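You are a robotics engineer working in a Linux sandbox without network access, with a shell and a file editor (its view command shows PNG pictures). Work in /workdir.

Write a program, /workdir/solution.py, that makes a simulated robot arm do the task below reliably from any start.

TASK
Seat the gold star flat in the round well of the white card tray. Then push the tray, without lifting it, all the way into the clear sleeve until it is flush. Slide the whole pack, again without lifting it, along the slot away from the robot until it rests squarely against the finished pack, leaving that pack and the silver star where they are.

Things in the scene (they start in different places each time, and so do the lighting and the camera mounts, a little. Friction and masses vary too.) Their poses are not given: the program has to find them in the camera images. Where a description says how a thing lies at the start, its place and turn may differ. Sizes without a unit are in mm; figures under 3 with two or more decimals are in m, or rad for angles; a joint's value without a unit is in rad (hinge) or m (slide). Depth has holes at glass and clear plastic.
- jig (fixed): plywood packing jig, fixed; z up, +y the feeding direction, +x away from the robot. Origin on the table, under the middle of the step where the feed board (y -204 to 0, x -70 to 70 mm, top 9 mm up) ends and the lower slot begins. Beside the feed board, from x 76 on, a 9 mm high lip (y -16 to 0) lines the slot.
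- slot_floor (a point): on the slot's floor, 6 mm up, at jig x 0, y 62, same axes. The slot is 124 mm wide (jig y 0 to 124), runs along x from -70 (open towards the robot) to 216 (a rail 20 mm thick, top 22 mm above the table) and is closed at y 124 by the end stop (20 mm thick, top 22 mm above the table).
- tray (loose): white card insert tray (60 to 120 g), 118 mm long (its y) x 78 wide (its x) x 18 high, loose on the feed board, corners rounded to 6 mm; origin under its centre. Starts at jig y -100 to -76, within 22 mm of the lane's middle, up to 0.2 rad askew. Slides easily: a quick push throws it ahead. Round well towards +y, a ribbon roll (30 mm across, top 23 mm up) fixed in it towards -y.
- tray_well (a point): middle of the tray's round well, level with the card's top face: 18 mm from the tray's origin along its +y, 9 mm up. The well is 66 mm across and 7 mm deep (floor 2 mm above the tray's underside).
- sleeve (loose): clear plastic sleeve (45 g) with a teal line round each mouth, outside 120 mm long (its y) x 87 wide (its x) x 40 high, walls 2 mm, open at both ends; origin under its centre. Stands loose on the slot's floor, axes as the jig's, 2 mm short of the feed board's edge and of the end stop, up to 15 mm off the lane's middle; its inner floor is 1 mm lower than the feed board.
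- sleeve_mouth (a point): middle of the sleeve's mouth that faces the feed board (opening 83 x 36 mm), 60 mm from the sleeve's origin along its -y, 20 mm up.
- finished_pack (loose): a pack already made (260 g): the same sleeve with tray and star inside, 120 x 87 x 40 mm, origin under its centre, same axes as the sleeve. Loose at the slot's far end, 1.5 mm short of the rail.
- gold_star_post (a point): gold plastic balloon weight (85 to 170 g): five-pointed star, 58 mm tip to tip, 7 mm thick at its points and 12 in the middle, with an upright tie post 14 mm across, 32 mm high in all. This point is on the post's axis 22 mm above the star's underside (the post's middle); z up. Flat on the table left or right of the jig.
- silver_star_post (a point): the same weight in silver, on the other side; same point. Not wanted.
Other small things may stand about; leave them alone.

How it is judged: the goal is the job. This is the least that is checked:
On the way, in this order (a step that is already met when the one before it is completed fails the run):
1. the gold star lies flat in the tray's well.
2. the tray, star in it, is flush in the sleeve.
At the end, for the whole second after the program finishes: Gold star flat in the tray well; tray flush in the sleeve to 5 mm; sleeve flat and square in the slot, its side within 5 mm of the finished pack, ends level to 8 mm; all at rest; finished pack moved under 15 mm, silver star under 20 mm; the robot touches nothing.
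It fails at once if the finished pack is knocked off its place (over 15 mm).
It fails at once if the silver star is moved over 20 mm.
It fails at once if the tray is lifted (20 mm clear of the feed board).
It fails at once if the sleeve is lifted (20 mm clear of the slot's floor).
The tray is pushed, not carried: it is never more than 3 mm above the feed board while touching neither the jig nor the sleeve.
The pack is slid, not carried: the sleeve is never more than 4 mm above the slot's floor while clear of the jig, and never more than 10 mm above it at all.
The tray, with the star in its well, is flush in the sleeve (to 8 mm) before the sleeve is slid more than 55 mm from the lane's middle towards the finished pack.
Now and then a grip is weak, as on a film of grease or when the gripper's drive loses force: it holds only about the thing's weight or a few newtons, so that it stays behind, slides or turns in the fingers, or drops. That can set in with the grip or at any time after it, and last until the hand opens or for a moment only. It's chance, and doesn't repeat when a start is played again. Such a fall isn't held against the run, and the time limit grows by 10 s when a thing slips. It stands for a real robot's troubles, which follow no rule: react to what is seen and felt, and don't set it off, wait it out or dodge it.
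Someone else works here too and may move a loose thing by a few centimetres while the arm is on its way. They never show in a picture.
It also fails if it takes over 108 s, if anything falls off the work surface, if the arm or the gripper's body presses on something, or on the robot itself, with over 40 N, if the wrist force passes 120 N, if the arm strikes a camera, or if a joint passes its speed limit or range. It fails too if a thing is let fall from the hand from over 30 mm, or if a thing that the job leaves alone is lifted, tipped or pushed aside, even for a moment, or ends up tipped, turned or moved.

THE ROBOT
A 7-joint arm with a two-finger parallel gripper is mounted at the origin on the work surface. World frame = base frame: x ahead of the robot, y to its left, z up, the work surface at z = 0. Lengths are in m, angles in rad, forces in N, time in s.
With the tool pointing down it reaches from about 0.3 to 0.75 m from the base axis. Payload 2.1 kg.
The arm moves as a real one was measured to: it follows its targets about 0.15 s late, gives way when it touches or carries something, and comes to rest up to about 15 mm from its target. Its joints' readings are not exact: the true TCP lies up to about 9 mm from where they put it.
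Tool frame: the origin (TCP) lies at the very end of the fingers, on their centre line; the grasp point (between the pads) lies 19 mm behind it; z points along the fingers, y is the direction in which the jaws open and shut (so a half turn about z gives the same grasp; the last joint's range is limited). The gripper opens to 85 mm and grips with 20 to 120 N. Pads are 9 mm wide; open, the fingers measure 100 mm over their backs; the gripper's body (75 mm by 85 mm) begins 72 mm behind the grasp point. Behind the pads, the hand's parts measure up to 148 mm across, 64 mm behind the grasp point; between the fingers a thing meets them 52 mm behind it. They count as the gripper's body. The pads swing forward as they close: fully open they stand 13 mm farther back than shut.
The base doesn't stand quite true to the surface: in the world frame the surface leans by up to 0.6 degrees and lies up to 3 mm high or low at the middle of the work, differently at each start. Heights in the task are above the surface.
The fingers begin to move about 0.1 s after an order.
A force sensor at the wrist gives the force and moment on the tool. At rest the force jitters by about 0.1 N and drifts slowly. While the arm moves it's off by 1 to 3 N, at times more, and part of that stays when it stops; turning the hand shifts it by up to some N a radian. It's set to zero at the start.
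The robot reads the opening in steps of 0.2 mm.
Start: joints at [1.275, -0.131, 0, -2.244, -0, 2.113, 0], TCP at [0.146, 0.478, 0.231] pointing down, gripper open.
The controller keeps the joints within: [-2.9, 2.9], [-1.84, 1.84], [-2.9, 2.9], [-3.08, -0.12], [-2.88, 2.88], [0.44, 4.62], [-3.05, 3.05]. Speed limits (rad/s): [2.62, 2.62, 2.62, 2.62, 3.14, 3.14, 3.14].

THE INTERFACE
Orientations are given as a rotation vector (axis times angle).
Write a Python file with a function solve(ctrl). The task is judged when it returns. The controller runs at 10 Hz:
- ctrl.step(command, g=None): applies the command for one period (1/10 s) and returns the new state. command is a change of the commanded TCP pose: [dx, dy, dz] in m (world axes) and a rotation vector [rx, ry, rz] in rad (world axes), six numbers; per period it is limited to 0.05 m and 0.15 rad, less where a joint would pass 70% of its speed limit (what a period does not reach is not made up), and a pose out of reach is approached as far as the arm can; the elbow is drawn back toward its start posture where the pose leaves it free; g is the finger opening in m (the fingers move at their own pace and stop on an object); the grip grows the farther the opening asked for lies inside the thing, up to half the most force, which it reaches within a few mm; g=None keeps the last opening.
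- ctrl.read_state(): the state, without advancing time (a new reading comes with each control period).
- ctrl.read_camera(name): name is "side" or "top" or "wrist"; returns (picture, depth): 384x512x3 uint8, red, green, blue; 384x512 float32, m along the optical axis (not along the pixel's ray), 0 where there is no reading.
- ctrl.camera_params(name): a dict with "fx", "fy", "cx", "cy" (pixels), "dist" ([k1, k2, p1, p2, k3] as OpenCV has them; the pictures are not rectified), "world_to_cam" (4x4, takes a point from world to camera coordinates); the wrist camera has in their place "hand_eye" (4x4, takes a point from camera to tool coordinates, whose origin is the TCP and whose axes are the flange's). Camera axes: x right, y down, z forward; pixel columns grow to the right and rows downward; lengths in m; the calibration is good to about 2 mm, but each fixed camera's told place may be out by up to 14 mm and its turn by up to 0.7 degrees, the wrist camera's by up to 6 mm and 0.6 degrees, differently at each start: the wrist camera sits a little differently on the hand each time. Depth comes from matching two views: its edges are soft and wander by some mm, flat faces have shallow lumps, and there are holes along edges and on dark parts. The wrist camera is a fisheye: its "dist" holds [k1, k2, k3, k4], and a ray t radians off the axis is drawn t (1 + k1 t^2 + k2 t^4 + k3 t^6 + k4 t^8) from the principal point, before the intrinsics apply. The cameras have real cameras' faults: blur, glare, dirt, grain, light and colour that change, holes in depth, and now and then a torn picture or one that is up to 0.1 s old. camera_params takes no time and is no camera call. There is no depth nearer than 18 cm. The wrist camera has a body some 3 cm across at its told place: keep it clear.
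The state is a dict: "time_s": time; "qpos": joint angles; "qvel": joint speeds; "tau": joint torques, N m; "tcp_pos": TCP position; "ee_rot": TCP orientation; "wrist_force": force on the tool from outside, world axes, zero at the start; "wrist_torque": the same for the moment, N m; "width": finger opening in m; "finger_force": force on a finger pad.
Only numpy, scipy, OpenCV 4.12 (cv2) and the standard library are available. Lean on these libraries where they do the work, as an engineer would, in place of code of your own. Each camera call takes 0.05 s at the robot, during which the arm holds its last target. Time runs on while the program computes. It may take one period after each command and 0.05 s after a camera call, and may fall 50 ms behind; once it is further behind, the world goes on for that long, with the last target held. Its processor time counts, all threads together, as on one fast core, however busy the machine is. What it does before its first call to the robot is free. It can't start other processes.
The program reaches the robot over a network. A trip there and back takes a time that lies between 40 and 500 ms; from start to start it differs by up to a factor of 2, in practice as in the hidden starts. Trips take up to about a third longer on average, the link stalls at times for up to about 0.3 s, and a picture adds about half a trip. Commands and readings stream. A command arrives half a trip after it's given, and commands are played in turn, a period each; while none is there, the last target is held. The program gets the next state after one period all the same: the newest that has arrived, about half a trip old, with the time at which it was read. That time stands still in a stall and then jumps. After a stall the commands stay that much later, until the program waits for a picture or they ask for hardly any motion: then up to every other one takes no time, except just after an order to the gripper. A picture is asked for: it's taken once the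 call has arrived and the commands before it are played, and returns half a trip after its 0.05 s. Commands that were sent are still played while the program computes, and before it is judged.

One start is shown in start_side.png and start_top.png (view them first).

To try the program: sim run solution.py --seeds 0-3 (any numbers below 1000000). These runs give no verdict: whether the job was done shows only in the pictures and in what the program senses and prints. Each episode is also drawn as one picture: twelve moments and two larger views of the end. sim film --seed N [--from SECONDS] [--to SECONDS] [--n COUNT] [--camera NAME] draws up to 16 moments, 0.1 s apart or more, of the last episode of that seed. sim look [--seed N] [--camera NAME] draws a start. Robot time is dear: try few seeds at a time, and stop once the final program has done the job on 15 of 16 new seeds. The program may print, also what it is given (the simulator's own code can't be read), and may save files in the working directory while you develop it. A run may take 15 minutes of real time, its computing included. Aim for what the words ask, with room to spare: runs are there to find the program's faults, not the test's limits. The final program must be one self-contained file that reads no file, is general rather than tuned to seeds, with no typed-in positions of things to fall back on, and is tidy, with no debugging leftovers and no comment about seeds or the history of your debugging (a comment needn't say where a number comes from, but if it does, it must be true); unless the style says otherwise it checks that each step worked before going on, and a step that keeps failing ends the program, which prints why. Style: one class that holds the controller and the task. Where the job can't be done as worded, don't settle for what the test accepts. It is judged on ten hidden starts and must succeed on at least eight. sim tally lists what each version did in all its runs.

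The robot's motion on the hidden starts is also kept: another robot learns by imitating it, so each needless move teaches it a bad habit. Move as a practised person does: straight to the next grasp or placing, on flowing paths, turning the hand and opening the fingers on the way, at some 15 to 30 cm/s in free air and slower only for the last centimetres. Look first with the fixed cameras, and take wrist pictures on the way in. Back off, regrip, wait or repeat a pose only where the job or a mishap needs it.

View /workdir/start_side.png

View /workdir/start_top.png

```bash
cd /workdir; ls -la; sim --help; nproc; python3 -V; python3 -c "import scipy,numpy,cv2;print(scipy.__version__,numpy.__version__,cv2.__version__)"; pip list 2>/dev/null
```

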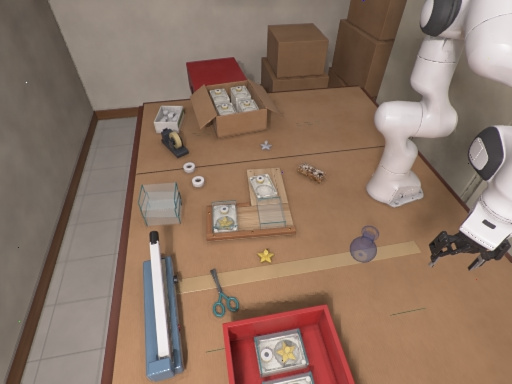

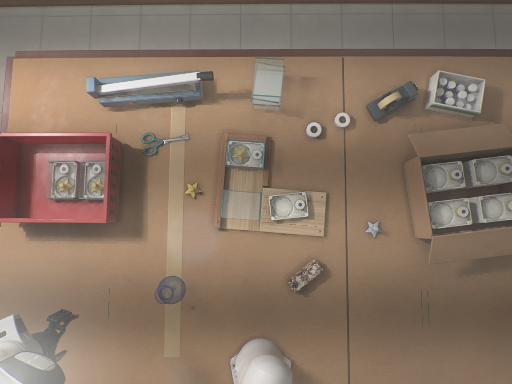

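```text
total 456
drwxr-xr-x  3 agent agent   4096 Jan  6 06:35 .
drwxr-xr-x 23 root  root    4096 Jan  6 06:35 ..
drwxr-xr-x  2 agent agent   4096 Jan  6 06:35 pics
-rw-r--r--  1 agent agent 214582 Jan  1  1970 start_side.png
-rw-r--r--  1 agent agent 234909 Jan  1  1970 start_top.png
usage: sim [-h] {run,look,film,tally} ...

positional arguments:
  {run,look,film,tally}

options:
  -h, --help            show this help message and exit
4
Python 3.13.15
1.16.1 2.3.5 4.12.0
```

```bash
cd /workdir; for c in run look film tally; do sim $c --help; done; ls pics; python3 -c "
import cv2
a=cv2.imread('start_top.png');b=cv2.imread('start_side.png')
print(a.shape)
cv2.imwrite('/tmp/z.png',cv2.vconcat([cv2.resize(a[120:250,170:400],None,fx=5,fy=5,interpolation=cv2.INTER_CUBIC),cv2.resize(b[135:275,140:370],None,fx=5,fy=5,interpolation=cv2.INTER_CUBIC)]))"
```

View /tmp/z.png

```text
usage: sim run [-h] [--seeds SEEDS] [--film] program

positional arguments:
  program

options:
  -h, --help     show this help message and exit
  --seeds SEEDS
  --film
usage: sim look [-h] [--seed SEED] [--camera CAMERA]

options:
  -h, --help       show this help message and exit
  --seed SEED
  --camera CAMERA
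usage: sim film [-h] [--seed SEED] [--from START] [--to STOP] [--n N]
                [--camera CAMERA]

options:
  -h, --help       show this help message and exit
  --seed SEED
  --from START
  --to STOP
  --n N
  --camera CAMERA
usage: sim tally [-h] [program]

positional arguments:
  program

options:
  -h, --help  show this help message and exit
(384, 512, 3)
```

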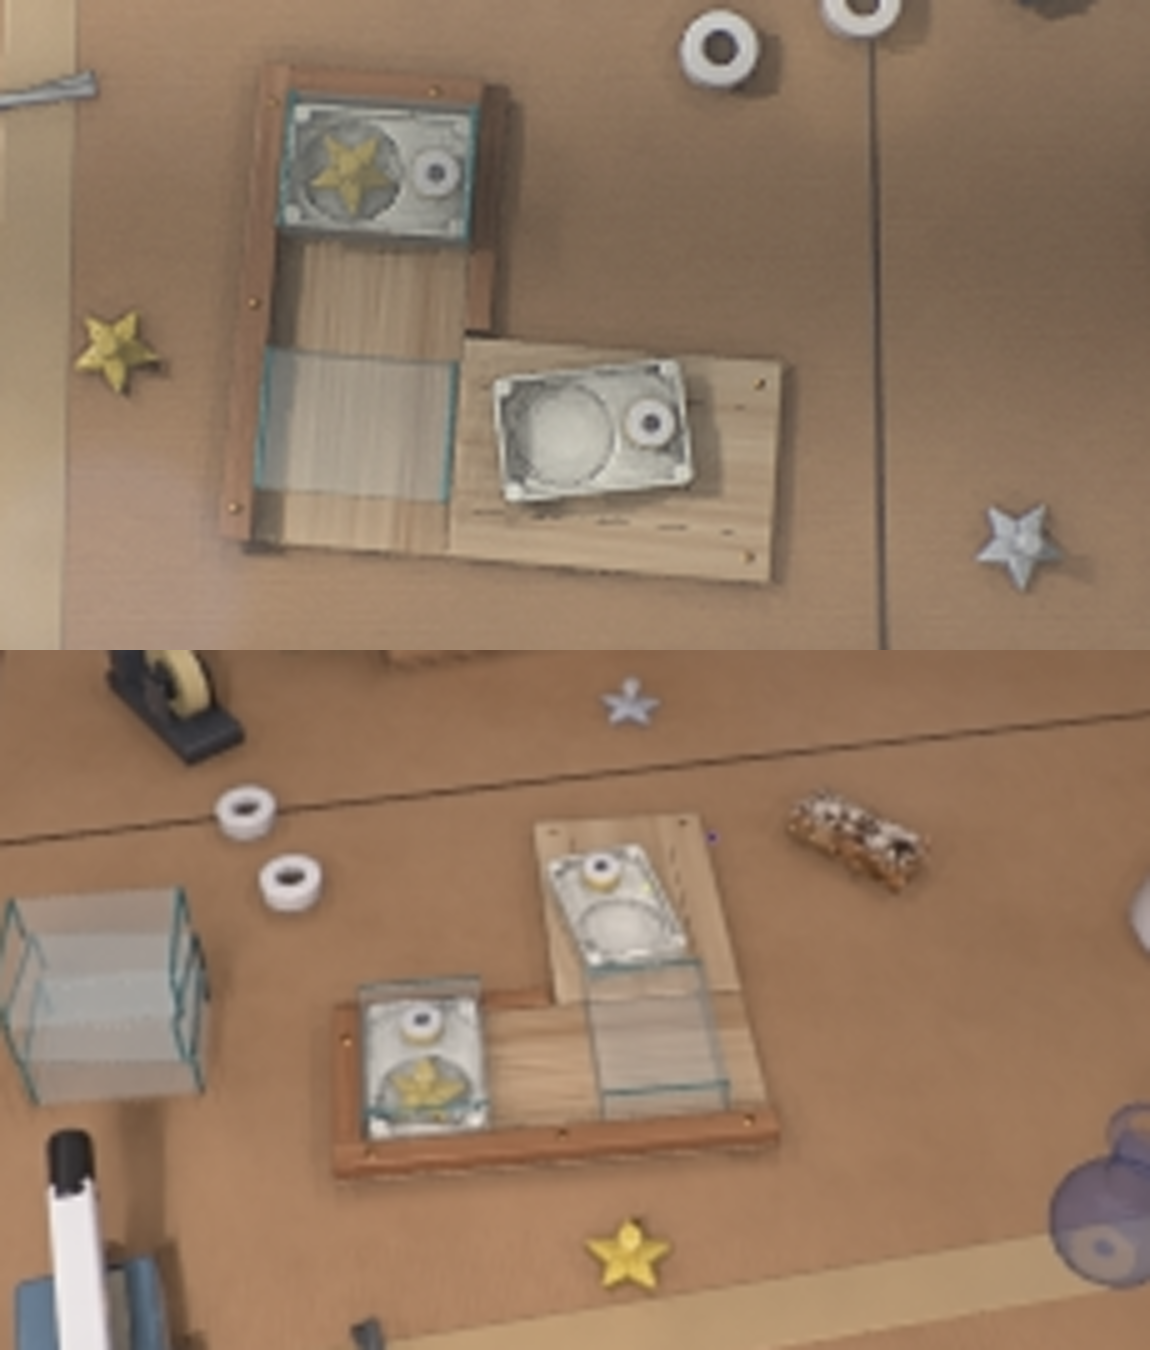

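```bash
cd /workdir; for s in 1 2 3 4 5 6; do sim look --seed $s --camera top; done; sim look --seed 1 --camera wrist; sim look --seed 1; ls pics
```

```text
picture: /workdir/pics/look_1.png
picture: /workdir/pics/look_2.png
picture: /workdir/pics/look_3.png
picture: /workdir/pics/look_4.png
picture: /workdir/pics/look_5.png
picture: /workdir/pics/look_6.png
picture: /workdir/pics/look_7.png
picture: /workdir/pics/look_8.png
look_1.png
look_2.png
look_3.png
look_4.png
look_5.png
look_6.png
look_7.png
look_8.png
```

```bash
cd /workdir; python3 -c "
import cv2
I=[cv2.imread(f'pics/look_{i}.png') for i in range(1,9)]
print([i.shape for i in I])
I=[cv2.resize(i,(512,384)) for i in I]; I.append(I[0]*0)
cv2.imwrite('/tmp/z.png',cv2.vconcat([cv2.hconcat(I[i:i+3]) for i in (0,3,6)]))"
```

View /tmp/z.png

```text
[(384, 512, 3), (384, 512, 3), (384, 512, 3), (384, 512, 3), (384, 512, 3), (384, 512, 3), (384, 512, 3), (384, 512, 3)]
```

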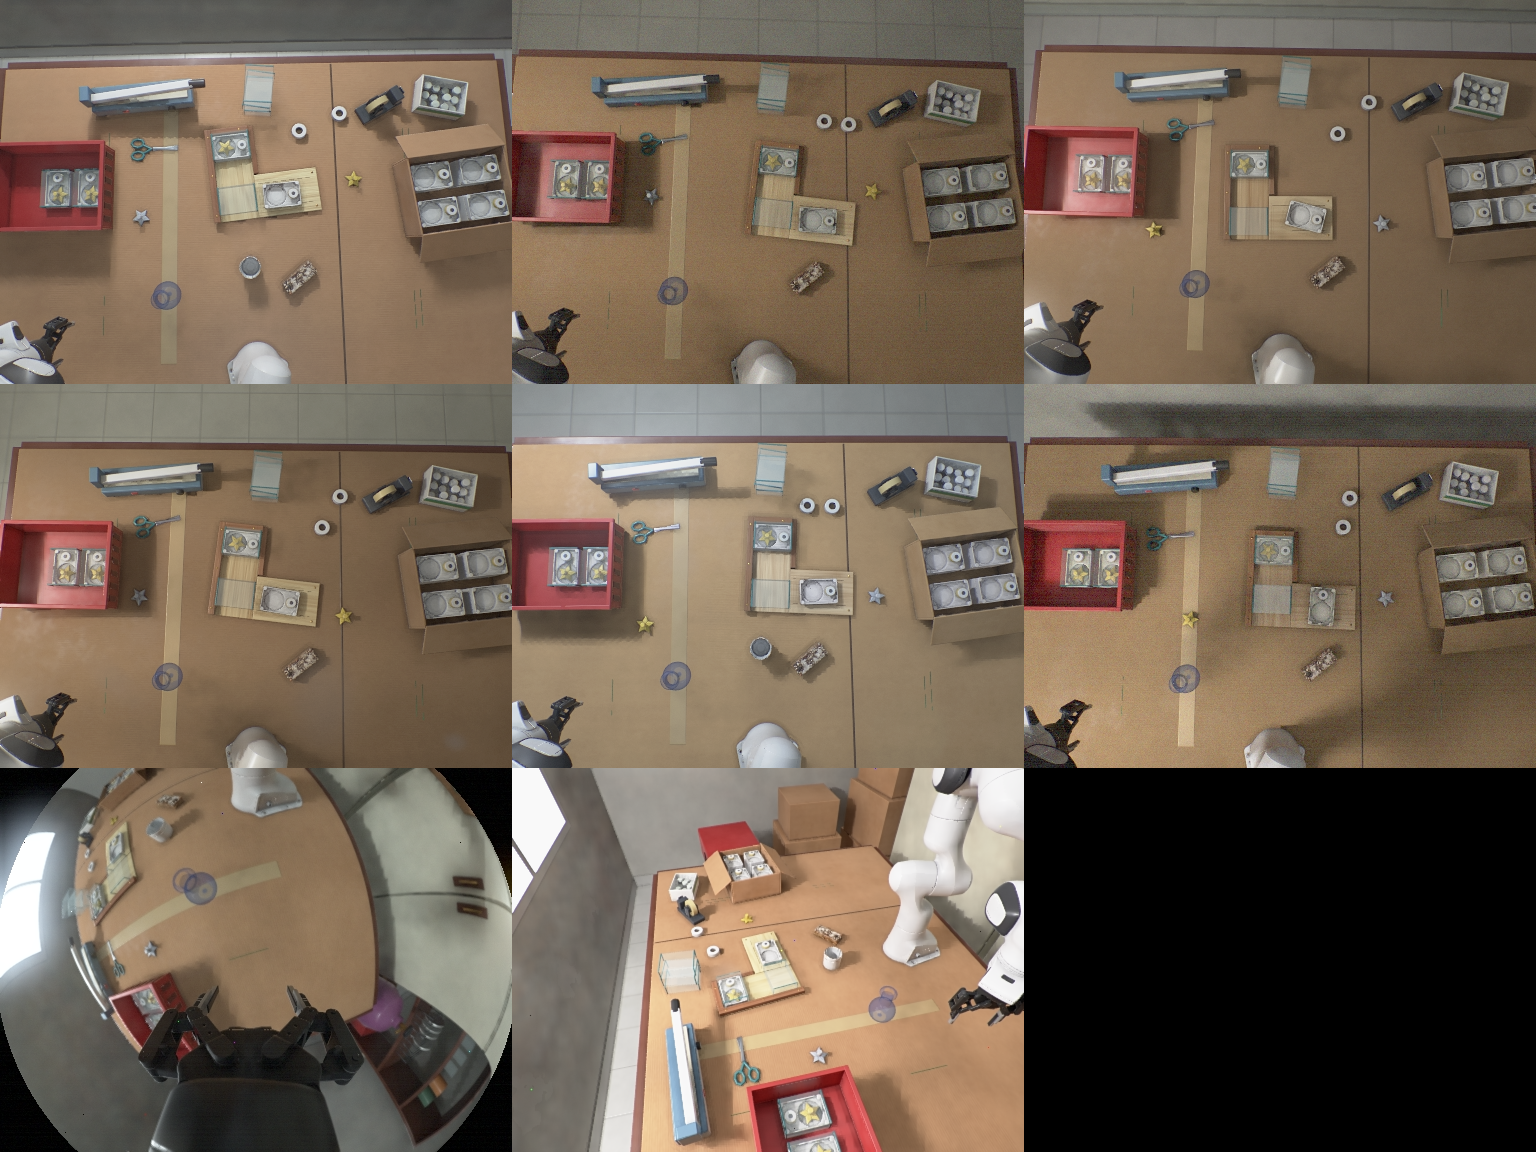

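```bash
cd /workdir; time (for s in $(seq 7 54); do sim look --seed $s --camera top >/dev/null; done); ls pics | wc -l; python3 -c "
import cv2
I=[cv2.imread(f'pics/look_{i}.png')[100:290,110:400].copy() for i in range(9,57)]
for k,i in enumerate(I): cv2.putText(i,str(k+7),(2,14),0,.5,(255,255,255))
I=[cv2.resize(i,None,fx=1.4,fy=1.4) for i in I]
for j in range(2):
  cv2.imwrite(f'/tmp/z{j}.png',cv2.vconcat([cv2.hconcat(I[i:i+4]) for i in range(24*j,24*j+24,4)]))"
```

View /tmp/z0.png

View /tmp/z1.png

```text
56

real	2m22.185s
user	0m1.314s
sys	0m0.305s
```

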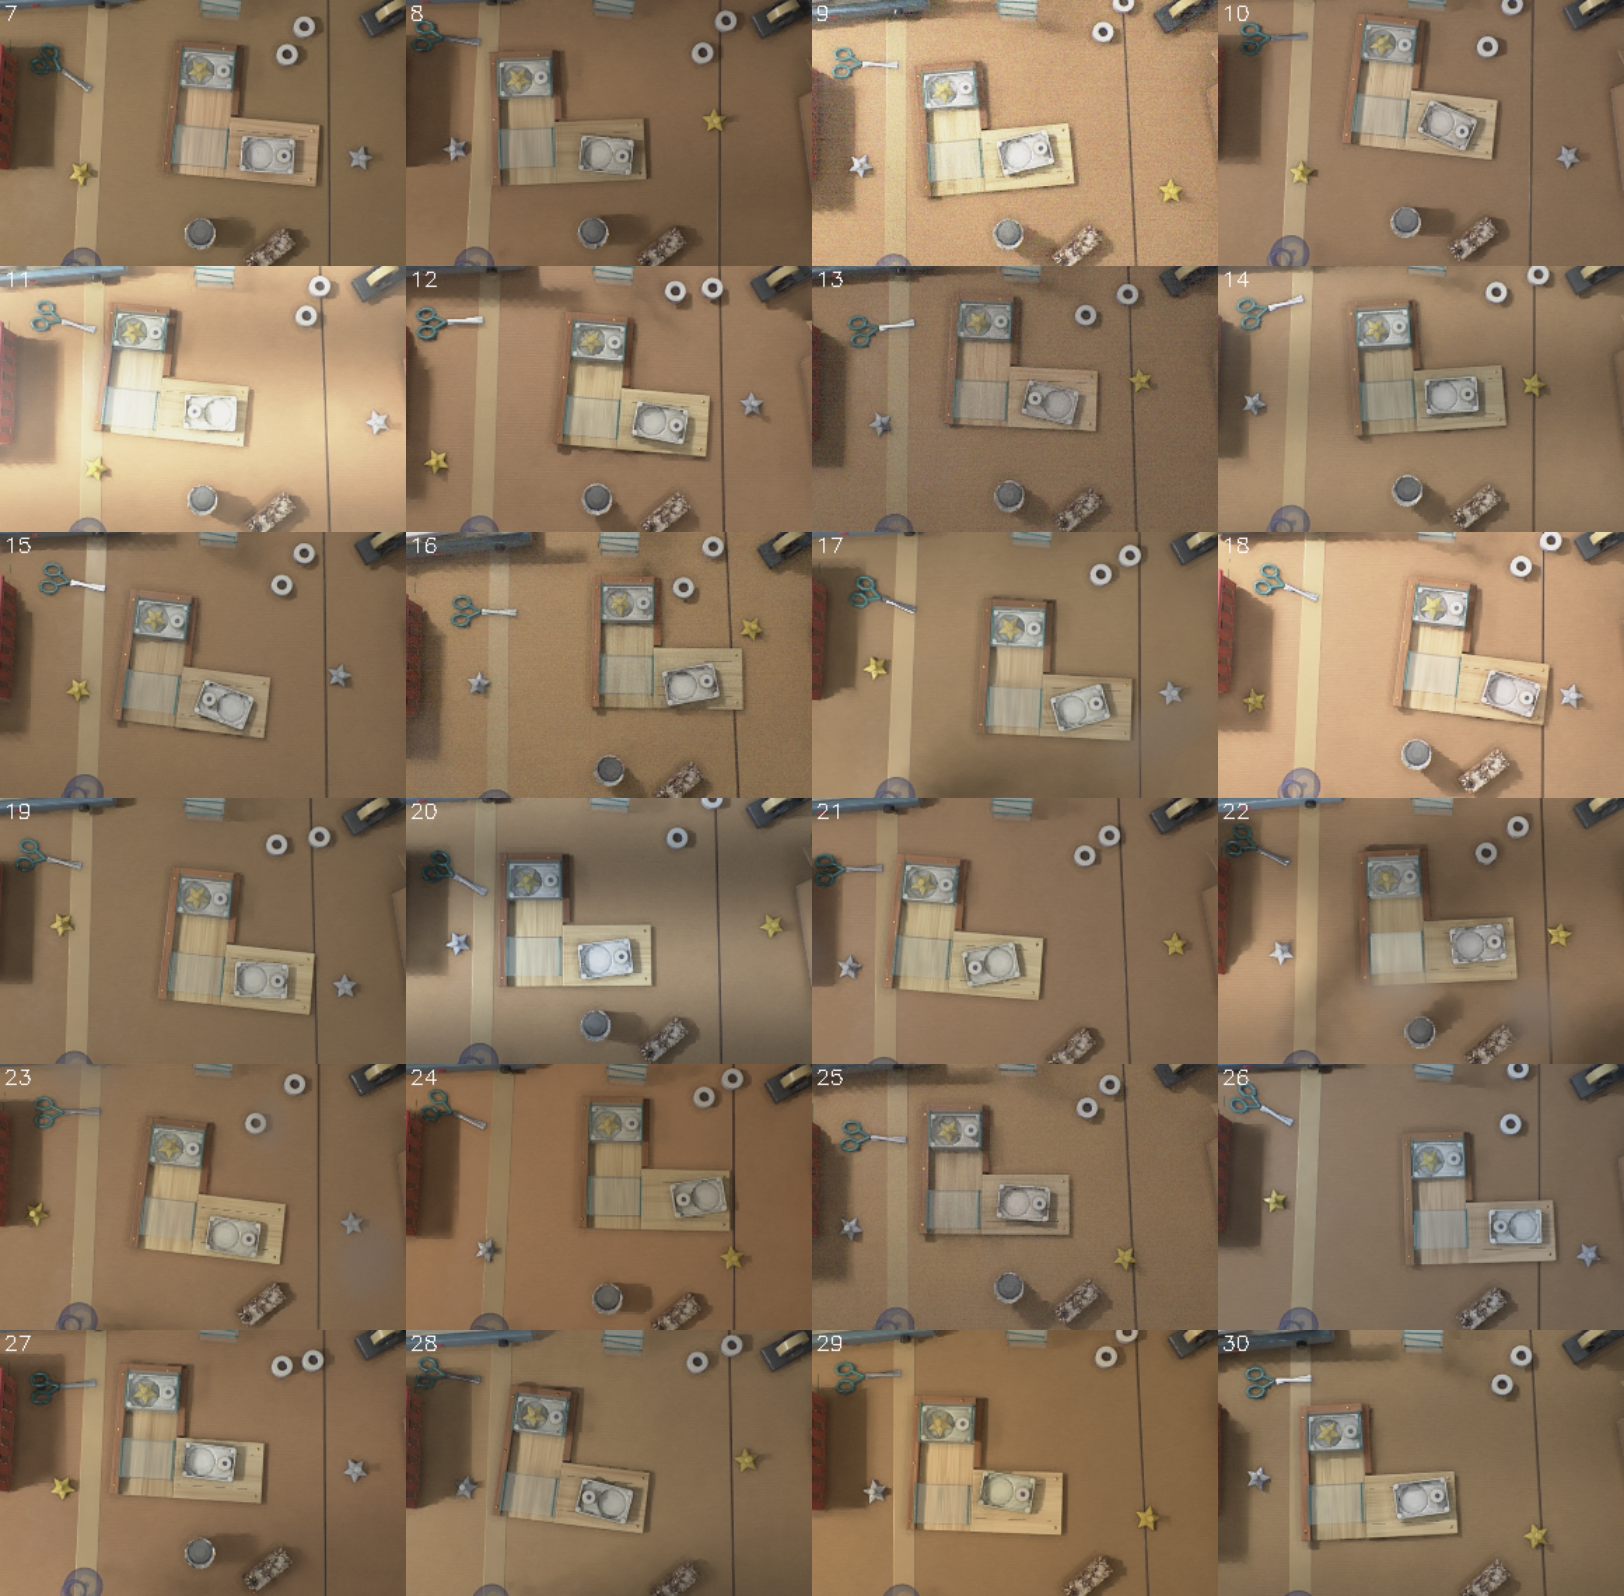

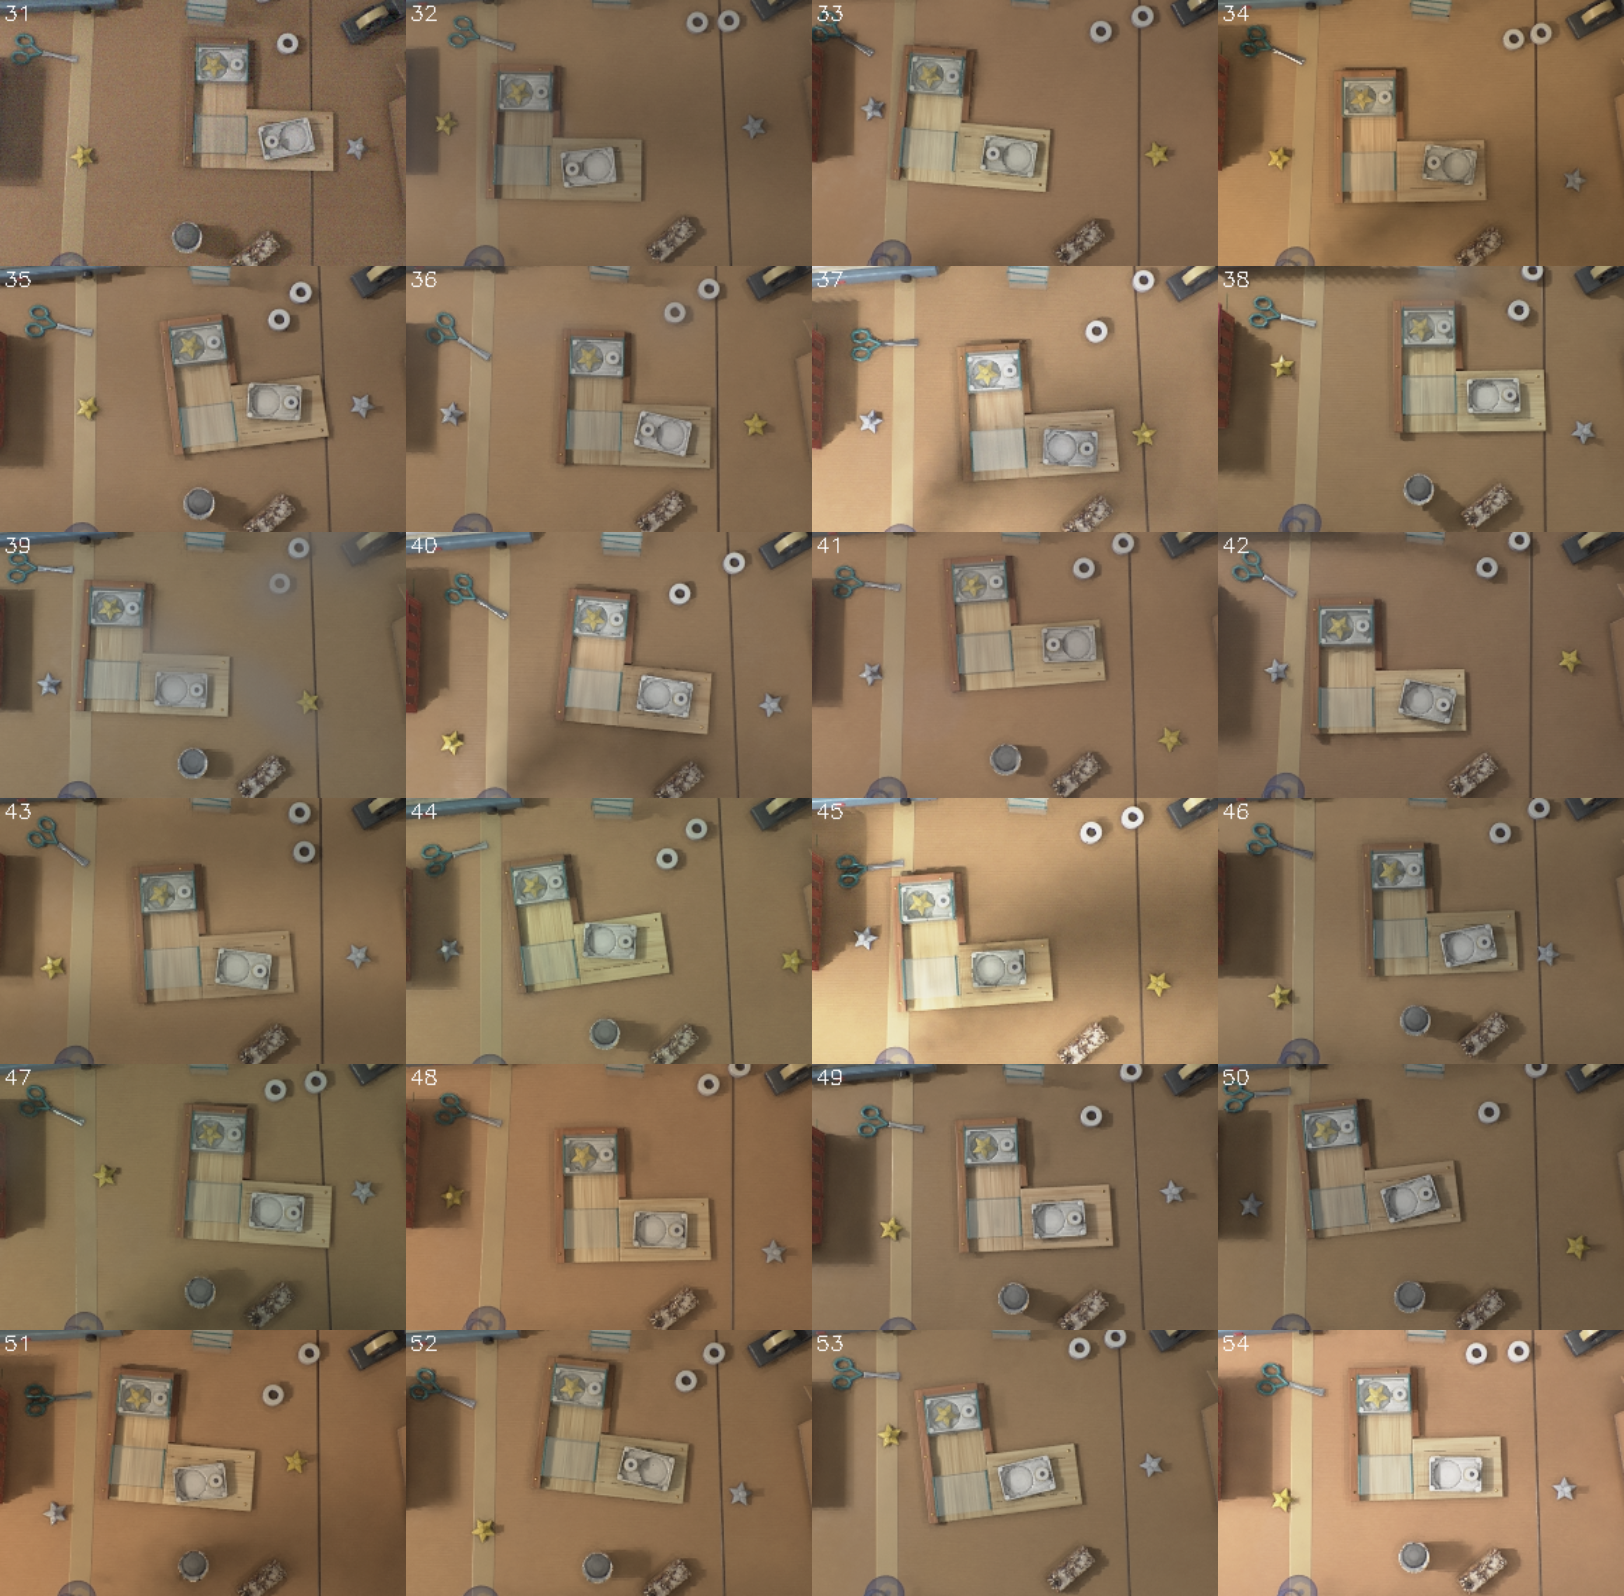

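```bash
mkdir -p /workdir/dev/data; cd /workdir; cat > dev/probe1.py <<'E'
import numpy as np, pickle, time, os
from scipy.spatial.transform import Rotation as R
def solve(ctrl):
    log=[];pics=[]
    P={n:ctrl.camera_params(n) for n in('top','side','wrist')}
    s=ctrl.read_state(); print(s); print(P)
    p=np.array(s['tcp_pos']); r=R.from_rotvec(s['ee_rot'])
    def pic(n):
        t0=ctrl.read_state()['time_s']; im,d=ctrl.read_camera(n); s=ctrl.read_state()
        s2=ctrl.step(np.zeros(6)); log.append((p.copy(),r.as_rotvec(),s2))
        print(n,t0,s['time_s'],s2['time_s']); pics.append((n,im,d,s,s2))
    def go(q,yaw,T,g=None,hold=6):
        nonlocal p,r
        r1=R.from_euler('z',yaw)*R.from_rotvec([np.pi,0,0]); p0=p.copy(); w=(r1*r.inv()).as_rotvec(); r0=r
        n=int(T*10)
        for i in range(1,n+hold+1):
            u=min(i/n,1);u=u*u*(3-2*u)
            pn=p0+(np.array(q)-p0)*u; rn=R.from_rotvec(w*u)*r0
            s=ctrl.step(np.r_[pn-p,(rn*r.inv()).as_rotvec()],g); p=pn;r=rn
            log.append((p.copy(),r.as_rotvec(),s))
    pic('top');pic('side');pic('wrist')
    go([.45,.2,.2],0,2.2); pic('wrist')
    go([.46,0,.1],0,1.5,.04); pic('wrist');pic('top');pic('side')
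    go([.46,-.08,.08],np.pi/2,2,.04); pic('wrist')
    go([.46,-.08,.08],-np.pi/2+.01,.1*0+3.5,.0) if False else None
    go([.46,-.08,.08],0,1.8,.014,0); go([.46,-.08,.08],-np.pi/2,1.8,.014); pic('wrist')
    go([.46,-.05,.08],-np.pi/2,2,.0,5); pic('wrist')
    go([.48,-.05,.08],-np.pi/2,2,.0,5)
    go([.48,-.05,.07],-np.pi/2,1,.085,10); pic('wrist')
    k=len(os.listdir('/workdir/dev/data'))
    pickle.dump((P,log,pics),open(f'/workdir/dev/data/probe{k}.pkl','wb'))
E
time sim run dev/probe1.py --seeds 3
```

```text
seed 3: ran (26.62 s)
  peaks (forces smoothed over 0.04 s; joint_speed as a share of its limit): {'wrist_N': 1.71, 'joint_speed': 0.41}; upsets: ['gold_star was moved 25 mm at 2.5 s']
  printed:
    {'time_s': 0.0, 'qpos': array([ 1.27500063e+00, -1.31716913e-01, -1.31598130e-05, -2.24497369e+00,
            2.09846779e-06,  2.11260976e+00,  9.76863928e-07]), 'qvel': array([ 6.39844832e-05,  8.01183196e-04, -3.65969277e-05, -5.80330172e-04,
            1.37647004e-04, -5.75807062e-04,  7.72307199e-05]), 'tau': array([  0.23104899, -26.54526549,   0.13892567,  23.21126516,
             0.68898211,   2.44977424,   0.03567417]), 'tcp_pos': array([0.14562604, 0.47785646, 0.23103353]), 'ee_rot': array([ 2.52424689e+00,  1.86959346e+00, -8.19908577e-04]), 'wrist_force': array([0., 0., 0.]), 'wrist_torque': array([-0.00176679, -0.00245616, -0.0037559 ]), 'finger_force': 0.0, 'width': 0.085306}
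    {'top': {'fx': 370.9653333333333, 'fy': 371.09866666666665, 'cx': 257.036, 'cy': 191.57466666666667, 'dist': array([ 8.700e-03, -5.664e-02, -3.500e-04,  8.000e-05,  3.764e-02]), 'world_to_cam': array([[ 0.02367999, -0.99970094, -0.00610669, -0.0075609 ],
           [-0.99433361, -0.02291877, -0.10380465,  0.51667059],
           [ 0.10363365,  0.00853018, -0.99457896,  1.16180031],
           [ 0.        ,  0.        ,  0.        ,  1.        ]])}, 'side': {'fx': 313.576, 'fy': 313.208, 'cx': 259.348, 'cy': 194.332, 'dist': array([-5.293e-02,  5.821e-02,  7.000e-05,  2.400e-04, -1.911e-02]), 'world_to_cam': array([[-0.98431045,  0.17631078, -0.00688752,  0.51618754],
           [ 0.12950355,  0.69538042, -0.70687687, -0.00816681],
           [-0.11984056, -0.69667825, -0.70730309,  1.24400426],
           [ 0.        ,  0.        ,  0.        ,  1.        ]])}, 'wrist': {'fx': 142.368, 'fy': 142.368, 'cx': 256.236, 'cy': 191.7506666666667, 'dist': array([ 0.07309, -0.0297 ,  0.00365, -0.00051]), 'hand_eye': array([[-1.09544102e-03,  9.58042229e-01,  2.86624994e-01,
            -8.30548437e-02],
           [-9.99999154e-01, -1.25056453e-03,  3.58145817e-04,
            -2.17189180e-03],
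           [ 7.01561869e-04, -2.86624359e-01,  9.58042788e-01,
            -1.70961776e-01],
           [ 0.00000000e+00,  0.00000000e+00,  0.00000000e+00,
             1.00000000e+00]])}}
    top 0.0 0.3083 0.4167
    side 0.4167 0.9167 0.9917
    wrist 0.9917 1.45 1.5417
    wrist 4.3417 4.8333 4.9333
    wrist 7.025 7.5083 7.6083
    top 7.6083 8.0667 8.1667
    side 8.1667 8.6167 8.725
    wrist 11.3 11.8417 11.9
    wrist 16.125 16.75 16.8583
    wrist 19.3667 19.85 19.9333
    wrist 24.4333 24.9667 25.0667
seed 3 drawn, picture: /workdir/pics/film_1_3.png
1 run

real	0m32.058s
user	0m0.028s
sys	0m0.014s
```

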